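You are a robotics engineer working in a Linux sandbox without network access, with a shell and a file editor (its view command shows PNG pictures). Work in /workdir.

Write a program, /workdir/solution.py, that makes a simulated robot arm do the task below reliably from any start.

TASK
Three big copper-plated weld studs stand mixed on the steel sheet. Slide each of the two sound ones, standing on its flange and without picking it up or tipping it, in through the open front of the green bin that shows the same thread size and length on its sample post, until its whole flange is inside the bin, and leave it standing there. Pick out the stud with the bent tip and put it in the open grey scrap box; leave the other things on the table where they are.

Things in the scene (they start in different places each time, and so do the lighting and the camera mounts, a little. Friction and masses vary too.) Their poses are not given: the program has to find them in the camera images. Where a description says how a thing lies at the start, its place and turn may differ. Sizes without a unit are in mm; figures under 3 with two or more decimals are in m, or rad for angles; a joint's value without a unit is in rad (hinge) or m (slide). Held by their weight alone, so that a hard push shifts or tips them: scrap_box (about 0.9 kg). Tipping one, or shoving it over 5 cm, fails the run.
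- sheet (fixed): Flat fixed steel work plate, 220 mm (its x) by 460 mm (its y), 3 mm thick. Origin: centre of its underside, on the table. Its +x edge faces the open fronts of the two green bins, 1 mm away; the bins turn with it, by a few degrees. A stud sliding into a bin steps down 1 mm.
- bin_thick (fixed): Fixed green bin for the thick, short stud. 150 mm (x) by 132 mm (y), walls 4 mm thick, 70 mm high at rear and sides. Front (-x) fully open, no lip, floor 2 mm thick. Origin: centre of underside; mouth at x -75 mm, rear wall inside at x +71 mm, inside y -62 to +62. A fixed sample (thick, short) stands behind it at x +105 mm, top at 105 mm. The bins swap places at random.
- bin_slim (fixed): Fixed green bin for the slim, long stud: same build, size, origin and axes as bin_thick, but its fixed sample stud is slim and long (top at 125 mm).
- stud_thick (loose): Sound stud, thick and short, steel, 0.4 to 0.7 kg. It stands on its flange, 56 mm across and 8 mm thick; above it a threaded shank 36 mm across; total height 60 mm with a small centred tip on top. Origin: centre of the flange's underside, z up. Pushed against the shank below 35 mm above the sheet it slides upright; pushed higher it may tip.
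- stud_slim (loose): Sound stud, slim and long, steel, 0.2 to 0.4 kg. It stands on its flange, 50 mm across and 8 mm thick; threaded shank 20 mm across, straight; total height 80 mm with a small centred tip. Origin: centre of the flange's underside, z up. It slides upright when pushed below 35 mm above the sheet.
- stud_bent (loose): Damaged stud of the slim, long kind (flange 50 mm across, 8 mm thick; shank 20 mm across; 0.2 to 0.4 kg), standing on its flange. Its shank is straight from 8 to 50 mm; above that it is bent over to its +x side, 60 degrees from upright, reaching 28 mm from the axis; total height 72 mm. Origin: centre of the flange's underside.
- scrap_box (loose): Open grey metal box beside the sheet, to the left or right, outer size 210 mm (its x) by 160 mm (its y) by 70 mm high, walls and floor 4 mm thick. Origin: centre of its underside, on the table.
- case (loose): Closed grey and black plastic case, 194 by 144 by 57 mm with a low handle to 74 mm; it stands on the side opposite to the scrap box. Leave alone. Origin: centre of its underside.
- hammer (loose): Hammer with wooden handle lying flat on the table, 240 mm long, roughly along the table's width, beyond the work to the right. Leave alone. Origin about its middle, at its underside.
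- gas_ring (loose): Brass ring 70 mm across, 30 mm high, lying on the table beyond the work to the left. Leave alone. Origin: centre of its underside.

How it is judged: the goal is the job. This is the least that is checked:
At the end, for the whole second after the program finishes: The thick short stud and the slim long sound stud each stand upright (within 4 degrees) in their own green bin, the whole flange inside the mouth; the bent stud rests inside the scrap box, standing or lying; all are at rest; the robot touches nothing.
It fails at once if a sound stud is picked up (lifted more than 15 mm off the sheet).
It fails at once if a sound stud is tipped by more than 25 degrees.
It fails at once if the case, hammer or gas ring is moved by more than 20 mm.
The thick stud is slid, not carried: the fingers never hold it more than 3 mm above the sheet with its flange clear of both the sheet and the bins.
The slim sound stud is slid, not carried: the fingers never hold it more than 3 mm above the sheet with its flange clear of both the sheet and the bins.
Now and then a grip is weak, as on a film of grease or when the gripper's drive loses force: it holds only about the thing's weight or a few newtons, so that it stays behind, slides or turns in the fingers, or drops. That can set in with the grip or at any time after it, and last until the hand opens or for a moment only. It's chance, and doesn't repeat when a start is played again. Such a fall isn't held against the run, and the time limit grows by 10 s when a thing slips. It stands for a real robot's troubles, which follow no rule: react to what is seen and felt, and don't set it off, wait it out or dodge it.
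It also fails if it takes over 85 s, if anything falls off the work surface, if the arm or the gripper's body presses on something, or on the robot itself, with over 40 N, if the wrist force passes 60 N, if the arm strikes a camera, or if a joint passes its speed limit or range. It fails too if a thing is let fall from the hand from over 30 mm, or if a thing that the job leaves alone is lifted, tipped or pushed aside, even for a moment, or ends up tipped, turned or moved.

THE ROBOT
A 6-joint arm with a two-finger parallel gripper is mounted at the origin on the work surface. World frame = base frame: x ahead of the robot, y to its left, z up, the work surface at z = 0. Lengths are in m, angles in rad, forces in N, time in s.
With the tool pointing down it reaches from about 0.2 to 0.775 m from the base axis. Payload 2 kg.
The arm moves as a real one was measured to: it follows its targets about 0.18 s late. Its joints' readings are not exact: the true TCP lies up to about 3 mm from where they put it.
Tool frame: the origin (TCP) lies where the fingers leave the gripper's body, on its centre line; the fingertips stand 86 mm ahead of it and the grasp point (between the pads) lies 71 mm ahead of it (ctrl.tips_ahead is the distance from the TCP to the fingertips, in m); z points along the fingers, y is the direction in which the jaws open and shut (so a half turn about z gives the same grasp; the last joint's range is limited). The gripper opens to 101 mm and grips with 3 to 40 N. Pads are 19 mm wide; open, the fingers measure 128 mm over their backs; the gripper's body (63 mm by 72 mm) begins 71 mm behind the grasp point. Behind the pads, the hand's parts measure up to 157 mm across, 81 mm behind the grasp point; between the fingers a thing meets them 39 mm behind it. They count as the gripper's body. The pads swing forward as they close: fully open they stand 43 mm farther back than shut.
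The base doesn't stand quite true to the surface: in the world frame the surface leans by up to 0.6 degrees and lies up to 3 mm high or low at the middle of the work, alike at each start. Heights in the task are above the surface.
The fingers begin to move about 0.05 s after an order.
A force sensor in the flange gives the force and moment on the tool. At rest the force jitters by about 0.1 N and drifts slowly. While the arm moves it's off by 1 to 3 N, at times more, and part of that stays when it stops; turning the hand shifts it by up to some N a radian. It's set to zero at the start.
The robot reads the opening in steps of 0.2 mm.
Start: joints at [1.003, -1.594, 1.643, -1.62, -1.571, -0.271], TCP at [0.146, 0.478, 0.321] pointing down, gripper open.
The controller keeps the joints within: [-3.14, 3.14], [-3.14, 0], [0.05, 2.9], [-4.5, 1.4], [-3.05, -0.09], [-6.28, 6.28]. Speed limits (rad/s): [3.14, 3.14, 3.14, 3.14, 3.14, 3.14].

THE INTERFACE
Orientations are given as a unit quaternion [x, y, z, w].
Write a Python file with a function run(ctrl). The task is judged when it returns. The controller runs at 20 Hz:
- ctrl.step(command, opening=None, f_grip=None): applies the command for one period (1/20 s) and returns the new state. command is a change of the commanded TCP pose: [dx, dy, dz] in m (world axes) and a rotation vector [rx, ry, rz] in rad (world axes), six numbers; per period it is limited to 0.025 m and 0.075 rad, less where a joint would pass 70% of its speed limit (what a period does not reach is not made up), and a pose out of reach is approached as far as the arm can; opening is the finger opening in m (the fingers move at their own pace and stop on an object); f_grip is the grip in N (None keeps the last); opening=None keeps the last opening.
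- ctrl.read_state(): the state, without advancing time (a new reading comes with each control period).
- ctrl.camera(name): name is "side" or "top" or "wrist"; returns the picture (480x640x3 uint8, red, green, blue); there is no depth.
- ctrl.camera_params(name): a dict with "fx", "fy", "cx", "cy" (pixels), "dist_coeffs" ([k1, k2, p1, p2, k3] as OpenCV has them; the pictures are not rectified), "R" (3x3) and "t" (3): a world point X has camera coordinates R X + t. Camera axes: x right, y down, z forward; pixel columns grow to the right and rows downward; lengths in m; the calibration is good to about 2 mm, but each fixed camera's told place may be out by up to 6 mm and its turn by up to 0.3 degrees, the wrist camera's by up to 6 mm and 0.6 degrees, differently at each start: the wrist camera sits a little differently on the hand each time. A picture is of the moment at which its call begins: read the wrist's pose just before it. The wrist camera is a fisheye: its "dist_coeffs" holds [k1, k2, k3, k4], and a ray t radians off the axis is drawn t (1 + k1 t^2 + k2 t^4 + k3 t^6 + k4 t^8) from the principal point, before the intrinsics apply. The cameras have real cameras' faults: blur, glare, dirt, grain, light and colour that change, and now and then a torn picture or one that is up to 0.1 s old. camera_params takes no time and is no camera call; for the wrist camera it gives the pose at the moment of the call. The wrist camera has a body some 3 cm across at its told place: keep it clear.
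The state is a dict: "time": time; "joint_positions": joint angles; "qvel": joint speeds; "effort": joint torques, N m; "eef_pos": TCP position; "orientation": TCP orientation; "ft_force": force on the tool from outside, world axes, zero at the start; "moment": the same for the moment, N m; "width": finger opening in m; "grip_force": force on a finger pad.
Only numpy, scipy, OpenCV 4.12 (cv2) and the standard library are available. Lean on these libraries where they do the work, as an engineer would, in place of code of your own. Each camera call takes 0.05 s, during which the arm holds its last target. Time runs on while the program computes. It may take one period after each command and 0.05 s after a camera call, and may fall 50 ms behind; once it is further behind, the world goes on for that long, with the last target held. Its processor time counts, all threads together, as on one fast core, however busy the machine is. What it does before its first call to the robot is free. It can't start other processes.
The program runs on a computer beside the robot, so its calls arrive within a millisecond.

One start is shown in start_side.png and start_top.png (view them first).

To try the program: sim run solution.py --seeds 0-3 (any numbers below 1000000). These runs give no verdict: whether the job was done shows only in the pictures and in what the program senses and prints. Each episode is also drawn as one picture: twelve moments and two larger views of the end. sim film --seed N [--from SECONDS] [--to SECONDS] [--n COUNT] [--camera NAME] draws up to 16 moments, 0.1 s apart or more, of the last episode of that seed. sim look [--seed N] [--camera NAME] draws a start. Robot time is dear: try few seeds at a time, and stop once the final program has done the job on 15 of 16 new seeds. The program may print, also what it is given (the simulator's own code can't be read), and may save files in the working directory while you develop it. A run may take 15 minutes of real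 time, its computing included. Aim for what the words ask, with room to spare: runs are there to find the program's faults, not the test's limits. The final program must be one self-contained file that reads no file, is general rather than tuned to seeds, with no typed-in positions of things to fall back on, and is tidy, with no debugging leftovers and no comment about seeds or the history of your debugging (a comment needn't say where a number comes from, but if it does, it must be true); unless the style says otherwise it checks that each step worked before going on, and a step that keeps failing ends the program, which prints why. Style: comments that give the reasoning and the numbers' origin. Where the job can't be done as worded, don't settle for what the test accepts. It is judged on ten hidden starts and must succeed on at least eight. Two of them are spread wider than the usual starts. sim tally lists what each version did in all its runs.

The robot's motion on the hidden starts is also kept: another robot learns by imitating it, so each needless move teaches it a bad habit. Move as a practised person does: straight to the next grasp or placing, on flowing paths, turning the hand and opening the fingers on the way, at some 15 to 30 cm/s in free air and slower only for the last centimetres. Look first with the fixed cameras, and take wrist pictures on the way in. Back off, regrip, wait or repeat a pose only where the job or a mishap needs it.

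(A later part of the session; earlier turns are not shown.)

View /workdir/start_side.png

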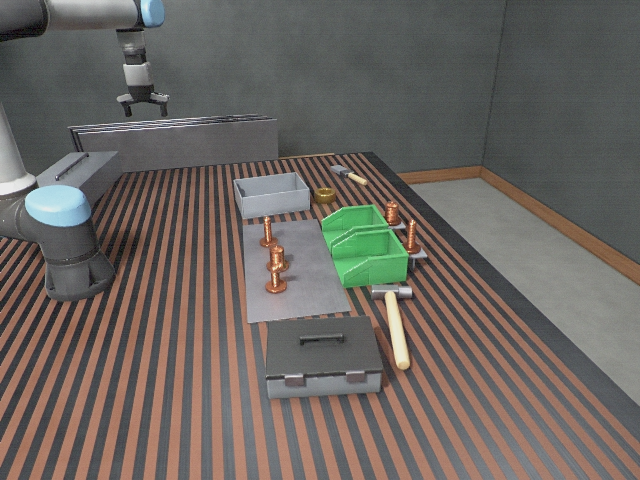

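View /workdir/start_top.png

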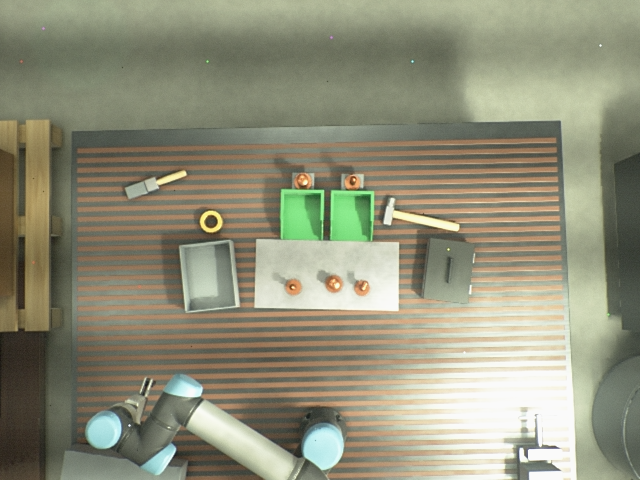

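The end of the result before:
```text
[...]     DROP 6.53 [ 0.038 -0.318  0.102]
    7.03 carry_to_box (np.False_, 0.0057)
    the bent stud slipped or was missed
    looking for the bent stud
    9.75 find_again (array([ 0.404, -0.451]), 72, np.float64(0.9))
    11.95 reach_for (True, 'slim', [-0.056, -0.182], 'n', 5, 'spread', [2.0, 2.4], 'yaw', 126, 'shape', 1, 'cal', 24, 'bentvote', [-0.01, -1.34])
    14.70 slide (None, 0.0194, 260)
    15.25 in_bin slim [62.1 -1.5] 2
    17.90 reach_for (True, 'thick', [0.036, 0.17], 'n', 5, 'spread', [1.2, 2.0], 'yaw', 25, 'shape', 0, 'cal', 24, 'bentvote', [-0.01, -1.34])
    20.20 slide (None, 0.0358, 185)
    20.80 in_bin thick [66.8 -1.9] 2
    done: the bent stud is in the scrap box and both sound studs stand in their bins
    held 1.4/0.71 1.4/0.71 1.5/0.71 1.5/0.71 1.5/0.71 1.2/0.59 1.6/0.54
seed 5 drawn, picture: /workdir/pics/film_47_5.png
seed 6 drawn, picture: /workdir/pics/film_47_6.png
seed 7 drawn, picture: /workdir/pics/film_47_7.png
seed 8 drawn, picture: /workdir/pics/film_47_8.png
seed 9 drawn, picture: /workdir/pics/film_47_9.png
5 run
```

```bash
cd /workdir; rm -f d/r_*; wc -l solution.py; sim film --seed 5 --from 10.2 --to 11.7 --n 16 --camera wrist
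```

View /workdir/pics/film_47_6.png

```text
1091 solution.py
picture: /workdir/pics/part_1_5.png
```

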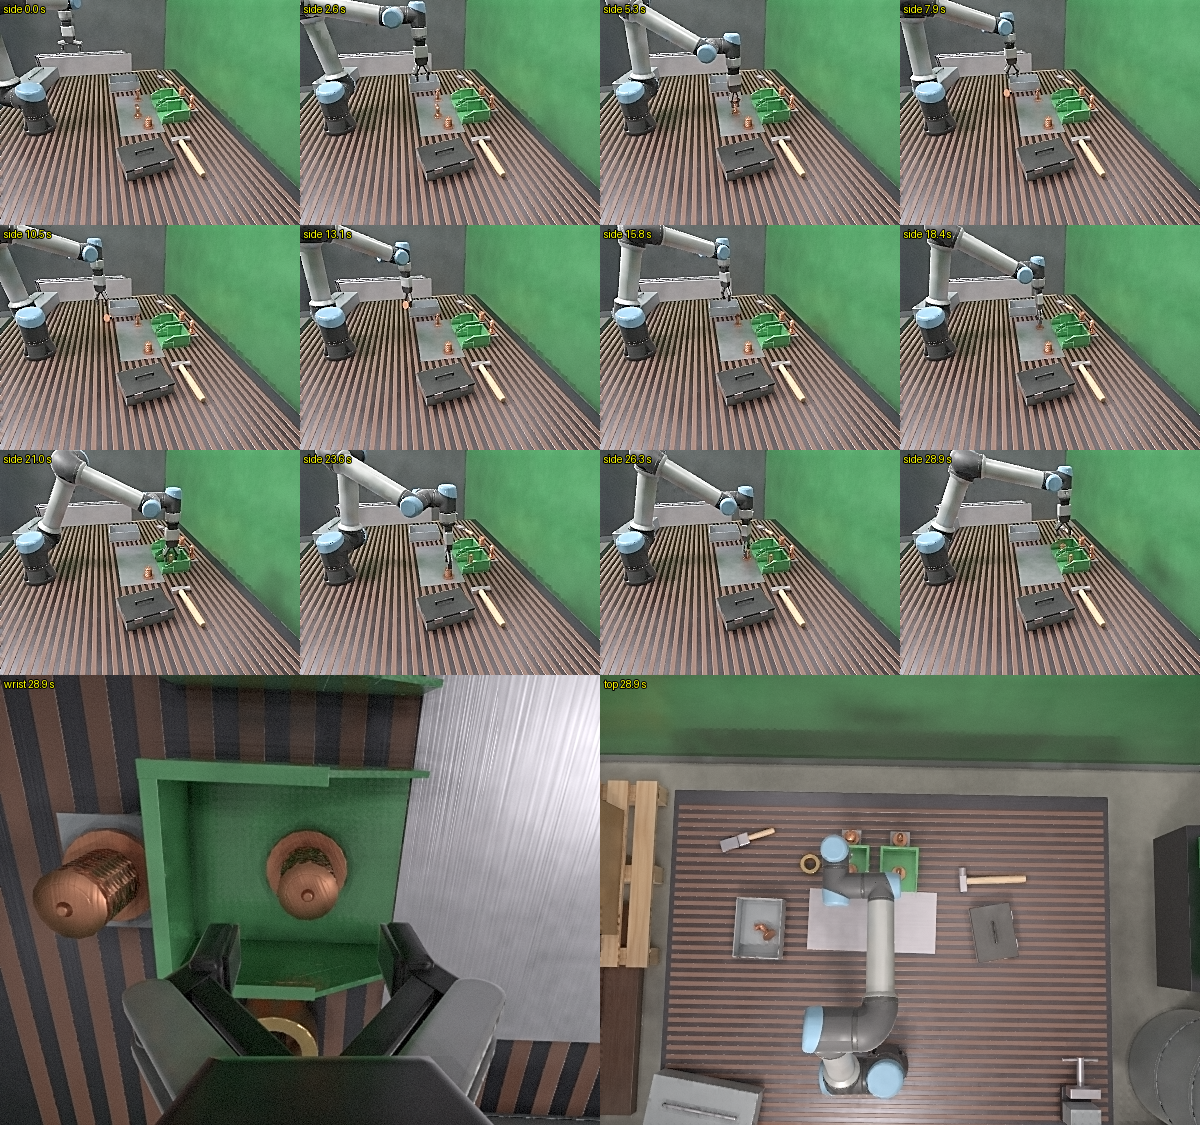

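View /workdir/pics/part_1_5.png

```bash
cd /workdir; cat solution.py | sed -n 1,260p
```

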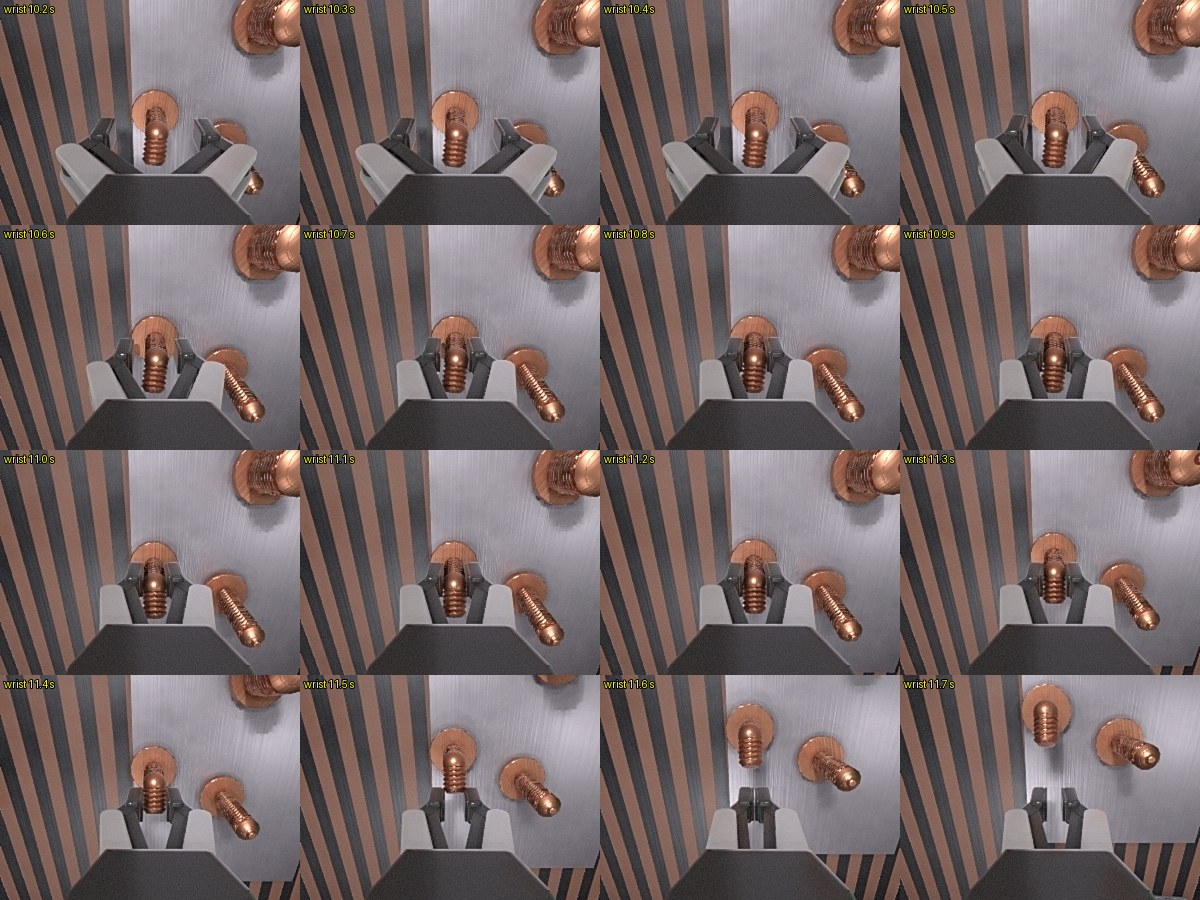

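```text
"""Sort three weld studs: the bent one into the scrap box, the two sound ones slid into their bins.

The fixed cameras give the layout. On each approach the wrist camera refines the stud's place and
settles which slim stud is bent, and which way. The bent stud goes first, which frees the sheet. A
sound stud is then held lightly by its shank, at unchanged height, and slid along a curve into its
bin with one finger behind it, so that the slide does not depend on the grip's friction.
"""
import itertools
from collections import deque

import cv2
import numpy as np
from scipy import ndimage
from scipy.optimize import minimize
from scipy.spatial.transform import Rotation

cv2.setNumThreads(1)

# Sizes in m, from the task's description.
SHEET, SHEET_TOP = np.array([0.220, 0.460]), 0.003
BIN_LENGTH, BIN_INSIDE, BIN_WALL, BIN_FLOOR = 0.150, 0.124, 0.004, 0.002
MOUTH = SHEET[0] / 2 + 0.001                        # the bins' open fronts, along the sheet's x
SAMPLE_BEHIND_MOUTH, SAMPLE_BASE = 0.180, 0.045
BOX, BOX_HEIGHT, BOX_FLOOR = np.array([0.210, 0.160]), 0.070, 0.004
FLANGE = {"thick": 0.056, "slim": 0.050, "bent": 0.050}
SHANK = {"thick": 0.036, "slim": 0.020, "bent": 0.020}
HEIGHT = {"thick": 0.060, "slim": 0.080, "bent": 0.072}
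TIPS_AHEAD = 0.0862                                 # from the TCP to the shut fingertips

# TCP height over a standing stud's base. A thing between the fingers meets the hand 32 mm ahead of
# the TCP, so the slim and the bent stud keep 3 and 5 mm from it. The pads then reach down to 20 mm
# on the thick stud and 30 mm on the slim one: below the 35 mm up to which they slide upright.
GRASP_HEIGHT = {"thick": 0.102, "slim": 0.115, "bent": 0.109}
GRASP_HEIGHT_LYING = TIPS_AHEAD + 0.003
TRAVEL_HEIGHT = 0.195       # TCP; the open fingertips then pass some 30 mm over the tallest stud
JAW_MARGIN = 0.024          # opening beyond the shank's width
SLIDE_GRIP = 8.0            # N; light, so that the pads slip before they press the flange down hard
CARRY_GRIP = 12.0           # N; holds several times the 2 to 4 N, yet gives way if it touches down early
FAST, NEAR, SLIDE, TOUCH = 0.27, 0.15, 0.15, 0.05   # m/s: free air, near things, sliding, touching down
TURN_RATE = 1.0             # rad/s; the limit of 1.5, less the periods spent on pictures
ATTEMPTS = 4


class Failure(Exception):
    """A step cannot be done; the message says why."""


def unit(angle):
    return np.stack([np.cos(angle), np.sin(angle)], -1)


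def turn(angle):
    c, s = np.cos(angle), np.sin(angle)
    return np.array([[c, -s], [s, c]])


def wrap(angle, period=2 * np.pi):
    return (angle + period / 2) % period - period / 2


def surface(xy):
    """The table's height in the robot's frame: a plane fitted to 16 fingertip touches (within 0.1 mm).
    The base's lean belongs to the installation and is the same at each start."""
    return 0.0010 + (np.asarray(xy) - (0.47, 0.0)) @ (-0.0013, 0.0044)


def above(xy, height):
    """World point(s) at a height above the table."""
    xy = np.asarray(xy, float)
    return np.concatenate([xy, (surface(xy) + height)[..., None]], -1)


def rectangle(centre, yaw, size):
    return centre + (np.array([[1, 1], [1, -1], [-1, -1], [-1, 1]]) * size / 2) @ turn(yaw).T


# ---------------------------------------------------------------- cameras
class View:
    """A picture with the camera model that goes with it."""

    def __init__(self, image, params, fisheye=False):
        self.image = image.astype(np.float32)
        self.R, self.t = np.array(params["R"]), np.array(params["t"])
        self.focal = np.array([params["fx"], params["fy"]])
        self.principal = np.array([params["cx"], params["cy"]])
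        self.k = np.array(params["dist_coeffs"])
        self.fisheye = fisheye

    def project(self, points):
        p = points @ self.R.T + self.t
        k = self.k
        if self.fisheye:
            r = np.hypot(p[..., 0], p[..., 1]) + 1e-12
            t = np.arctan2(r, p[..., 2])
            t2 = np.minimum(t, 0.8) ** 2    # the polynomial folds back beyond the picture's corners
            scale = t * (1 + t2 * (k[0] + t2 * (k[1] + t2 * (k[2] + t2 * k[3])))) / r
        else:                               # the tangential terms are worth under 0.2 px here
            r2 = (p[..., 0] ** 2 + p[..., 1] ** 2) / p[..., 2] ** 2
            scale = (1 + r2 * (k[0] + r2 * (k[1] + r2 * k[4]))) / p[..., 2]
        return p[..., :2] * scale[..., None] * self.focal + self.principal

    def pixels_per_metre(self, point):
        return self.focal[0] / np.linalg.norm(self.R @ point + self.t)


class Plan:
    """A picture redrawn as a map of the level plane at some height: rows run along x, columns along y."""
    CELL = 0.0025

    def __init__(self, view, centre, size, height, yaw=0.0):
        self.centre, self.yaw = np.asarray(centre, float), yaw
        self.half = np.round(np.asarray(size) / 2 / self.CELL).astype(int)
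        cells = np.moveaxis(np.indices(2 * self.half + 1), 0, -1)
        self.pixels = view.project(above(self.world(cells), height)).astype(np.float32)
        self.image = cv2.remap(view.image, self.pixels, None, cv2.INTER_LINEAR, borderMode=cv2.BORDER_REPLICATE)

    def world(self, cells):
        return self.centre + ((np.asarray(cells) - self.half) * self.CELL) @ turn(self.yaw).T


def blur(image, sigma):
    return cv2.GaussianBlur(image, (0, 0), sigma)


def copperness(image):
    """Red's lead over the other colours as a share of the brightness, so that exposure drops out."""
    r, g, b = cv2.split(image)
    return (r - 0.5 * (g + b)) / (r + g + b + 3)


def peak(score):
    """Value and (row, column) of a map's maximum, between cells by a parabola."""
    at = np.array(np.unravel_index(np.argmax(score), score.shape))
    fine = at.astype(float)
    for axis, step in enumerate(np.eye(2, dtype=int)):
        if 0 < at[axis] < score.shape[axis] - 1:
            a, b, c = score[tuple(at - step)], score[tuple(at)], score[tuple(at + step)]
            fine[axis] += 0.5 * (a - c) / min(a - 2 * b + c, -1e-9)
    return float(score[tuple(at)]), fine


# ---------------------------------------------------------------- sheet, bins and scrap box
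def find_rectangle(plan, cue, size, degrees, rate):
    """Best (score, centre, yaw) of a rectangle in a plan, among the turns given.

    rate(cue, half) scores every cell as the centre of an unturned rectangle of that half size.
    """
    half = np.round(np.asarray(size) / plan.CELL / 2).astype(int)
    best = (-np.inf, None, None)
    for angle in degrees:
        M = cv2.getRotationMatrix2D(tuple(plan.half[::-1].astype(float)), -float(angle), 1)
        score = rate(cv2.warpAffine(cue, M, cue.shape[::-1], borderMode=cv2.BORDER_REPLICATE), half)
        edge = half + 2
        value, cell = peak(score[edge[0]:-edge[0], edge[1]:-edge[1]])
        if value > best[0]:
            yaw = plan.yaw + np.radians(angle)
            best = (value, plan.centre + turn(yaw) @ (cell + edge - plan.half) * plan.CELL, yaw)
    return best


def along_outline(response, half):
    """Mean of response(axis, side) over a rectangle's sides; each cell counts at most 1, so that a
    whole faint outline beats one strong side."""
    total = 0
    for axis, side in itertools.product((0, 1), (1, -1)):
        line = cv2.blur(np.tanh(response(axis, side)), (2 * half[1], 1) if axis == 0 else (1, 2 * half[0]))
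        total = total + np.roll(line, -side * half[axis], axis) / 4
    return total


def rate_bright_inside(grey, half):
    return along_outline(lambda axis, side: 5 * side * (np.roll(grey, 1, axis) - np.roll(grey, -1, axis)), half)


def rate_bright_rim(grey, half):
    return along_outline(lambda axis, side: 20 * np.maximum(
        grey - np.maximum(np.roll(grey, 2, axis), np.roll(grey, -2, axis)), 0), half)


def rate_filled(cue, half):
    return cv2.blur(cue, (2 * half[1] + 1, 2 * half[0] + 1))


def log_blue(plan):
    """Brightness in which the table's brown and dark stripes are nearly alike."""
    return blur(np.log(plan.image[..., 2] + 20), 0.8)


def find_bins(top):
    """Rough centres of the two green bins, the right one first."""
    # The map spans all that the arm reaches in front of itself.
    plan = Plan(top, (0.58, 0.0), (0.66, 1.1), 0.035)
    r, g, b = cv2.split(blur(plan.image, 1))
    green = (g - np.maximum(r, b)) / (r + g + b + 3)
    green -= np.median(green)
    mask = ndimage.binary_opening(green > 0.4 * np.percentile(green, 97.5), np.ones((9, 9)))
    labels, count = ndimage.label(mask)
    areas = np.bincount(labels.ravel())[1:] * plan.CELL ** 2
    # Each bin covers 0.02 m2; blur may join the two into one patch.
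    points = plan.world(np.argwhere(np.isin(labels, 1 + np.flatnonzero((areas > 0.008) & (areas < 0.06)))))
    if len(points) * plan.CELL ** 2 < 0.025:
        raise Failure("the two green bins are not visible from above")
    middle = points.mean(0)
    across = np.linalg.eigh(np.cov(points.T))[1][:, 1]
    left = (points - middle) @ across * np.sign(across[1]) > 0
    return np.array([points[~left].mean(0), points[left].mean(0)])


def find_sheet(top, bins):
    """Centre and yaw of the sheet, which lies against the bins' mouths."""
    across = bins[1] - bins[0]
    yaw = np.arctan2(-across[0], across[1])
    near = bins.mean(0) - unit(yaw) * (BIN_LENGTH + SHEET[0]) / 2
    plan = Plan(top, near, SHEET + (0.05, 0.30), SHEET_TOP, yaw)
    score, centre, yaw = find_rectangle(plan, log_blue(plan), SHEET, np.arange(-3, 3.1, 0.5), rate_bright_inside)
    if score < 0.25:
        raise Failure("the sheet is not visible in front of the bins")
    return centre, yaw


def plainness(plan):
    """0 where the table's stripes are hidden, -1 where they show, in between where glare leaves it open."""
    tint = cv2.GaussianBlur(copperness(plan.image), (0, 0), sigmaX=2, sigmaY=1)
    stripes = cv2.blur(np.abs(tint - cv2.blur(tint, (1, 11))), (1, 5))
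    glare = blur(plan.image.min(2), 2) > 225
    return -np.maximum(np.minimum(stripes / np.percentile(stripes, 60), 1), 0.6 * glare).astype(np.float32)


def find_box(top, side, sheet, sheet_yaw):
    """Centre and yaw of the scrap box.

    The box and the case each hide the table's stripes on one side of the sheet. The box has a thin
    bright rim, the case a thin dark handle in its middle; both cameras vote on which is which.
    """
    candidates = []
    for hand in (1, -1):
        near = sheet + turn(sheet_yaw) @ (0, hand * (SHEET[1] / 2 + 0.22))
        plans = [Plan(view, near, (0.50, 0.44), BOX_HEIGHT) for view in (top, side)]
        plain = plainness(plans[0]) + 0.5 * plainness(plans[1])
        _, centre, yaw = find_rectangle(plans[0], plain, BOX - 0.006, range(-36, 37, 4), rate_filled)
        vote = 0
        for view in (top, side):
            plan = Plan(view, centre, BOX + 0.05, BOX_HEIGHT, yaw)
            grey = log_blue(plan)
            vote += find_rectangle(plan, grey, BOX - 0.004, range(-6, 7, 2), rate_bright_rim)[0]
            thin_dark = cv2.blur(cv2.morphologyEx(grey, cv2.MORPH_BLACKHAT, np.ones((1, 9), np.uint8)), (1, 21))
            row, column = plan.half
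            vote -= 0.5 * np.tanh(thin_dark[row - 8:row + 9, column - 14:column + 15].max() / 0.2)
        candidates.append((vote, centre, yaw))
    return max(candidates, key=lambda candidate: candidate[0])[1:]


def find_studs(top, sheet, sheet_yaw):
    """Places of the three copper discs on the sheet."""
    plan = Plan(top, sheet, SHEET - 0.008, SHEET_TOP + 0.008, sheet_yaw)
    copper = copperness(plan.image)
    copper -= cv2.morphologyEx(blur(copper, 2), cv2.MORPH_OPEN, np.ones((31, 31), np.uint8))   # the light's own tint
    disc = cv2.getStructuringElement(cv2.MORPH_ELLIPSE, (21, 21)).astype(np.float32)
    score = cv2.filter2D(copper, -1, disc / disc.sum(), borderType=cv2.BORDER_CONSTANT)
    places = []
```

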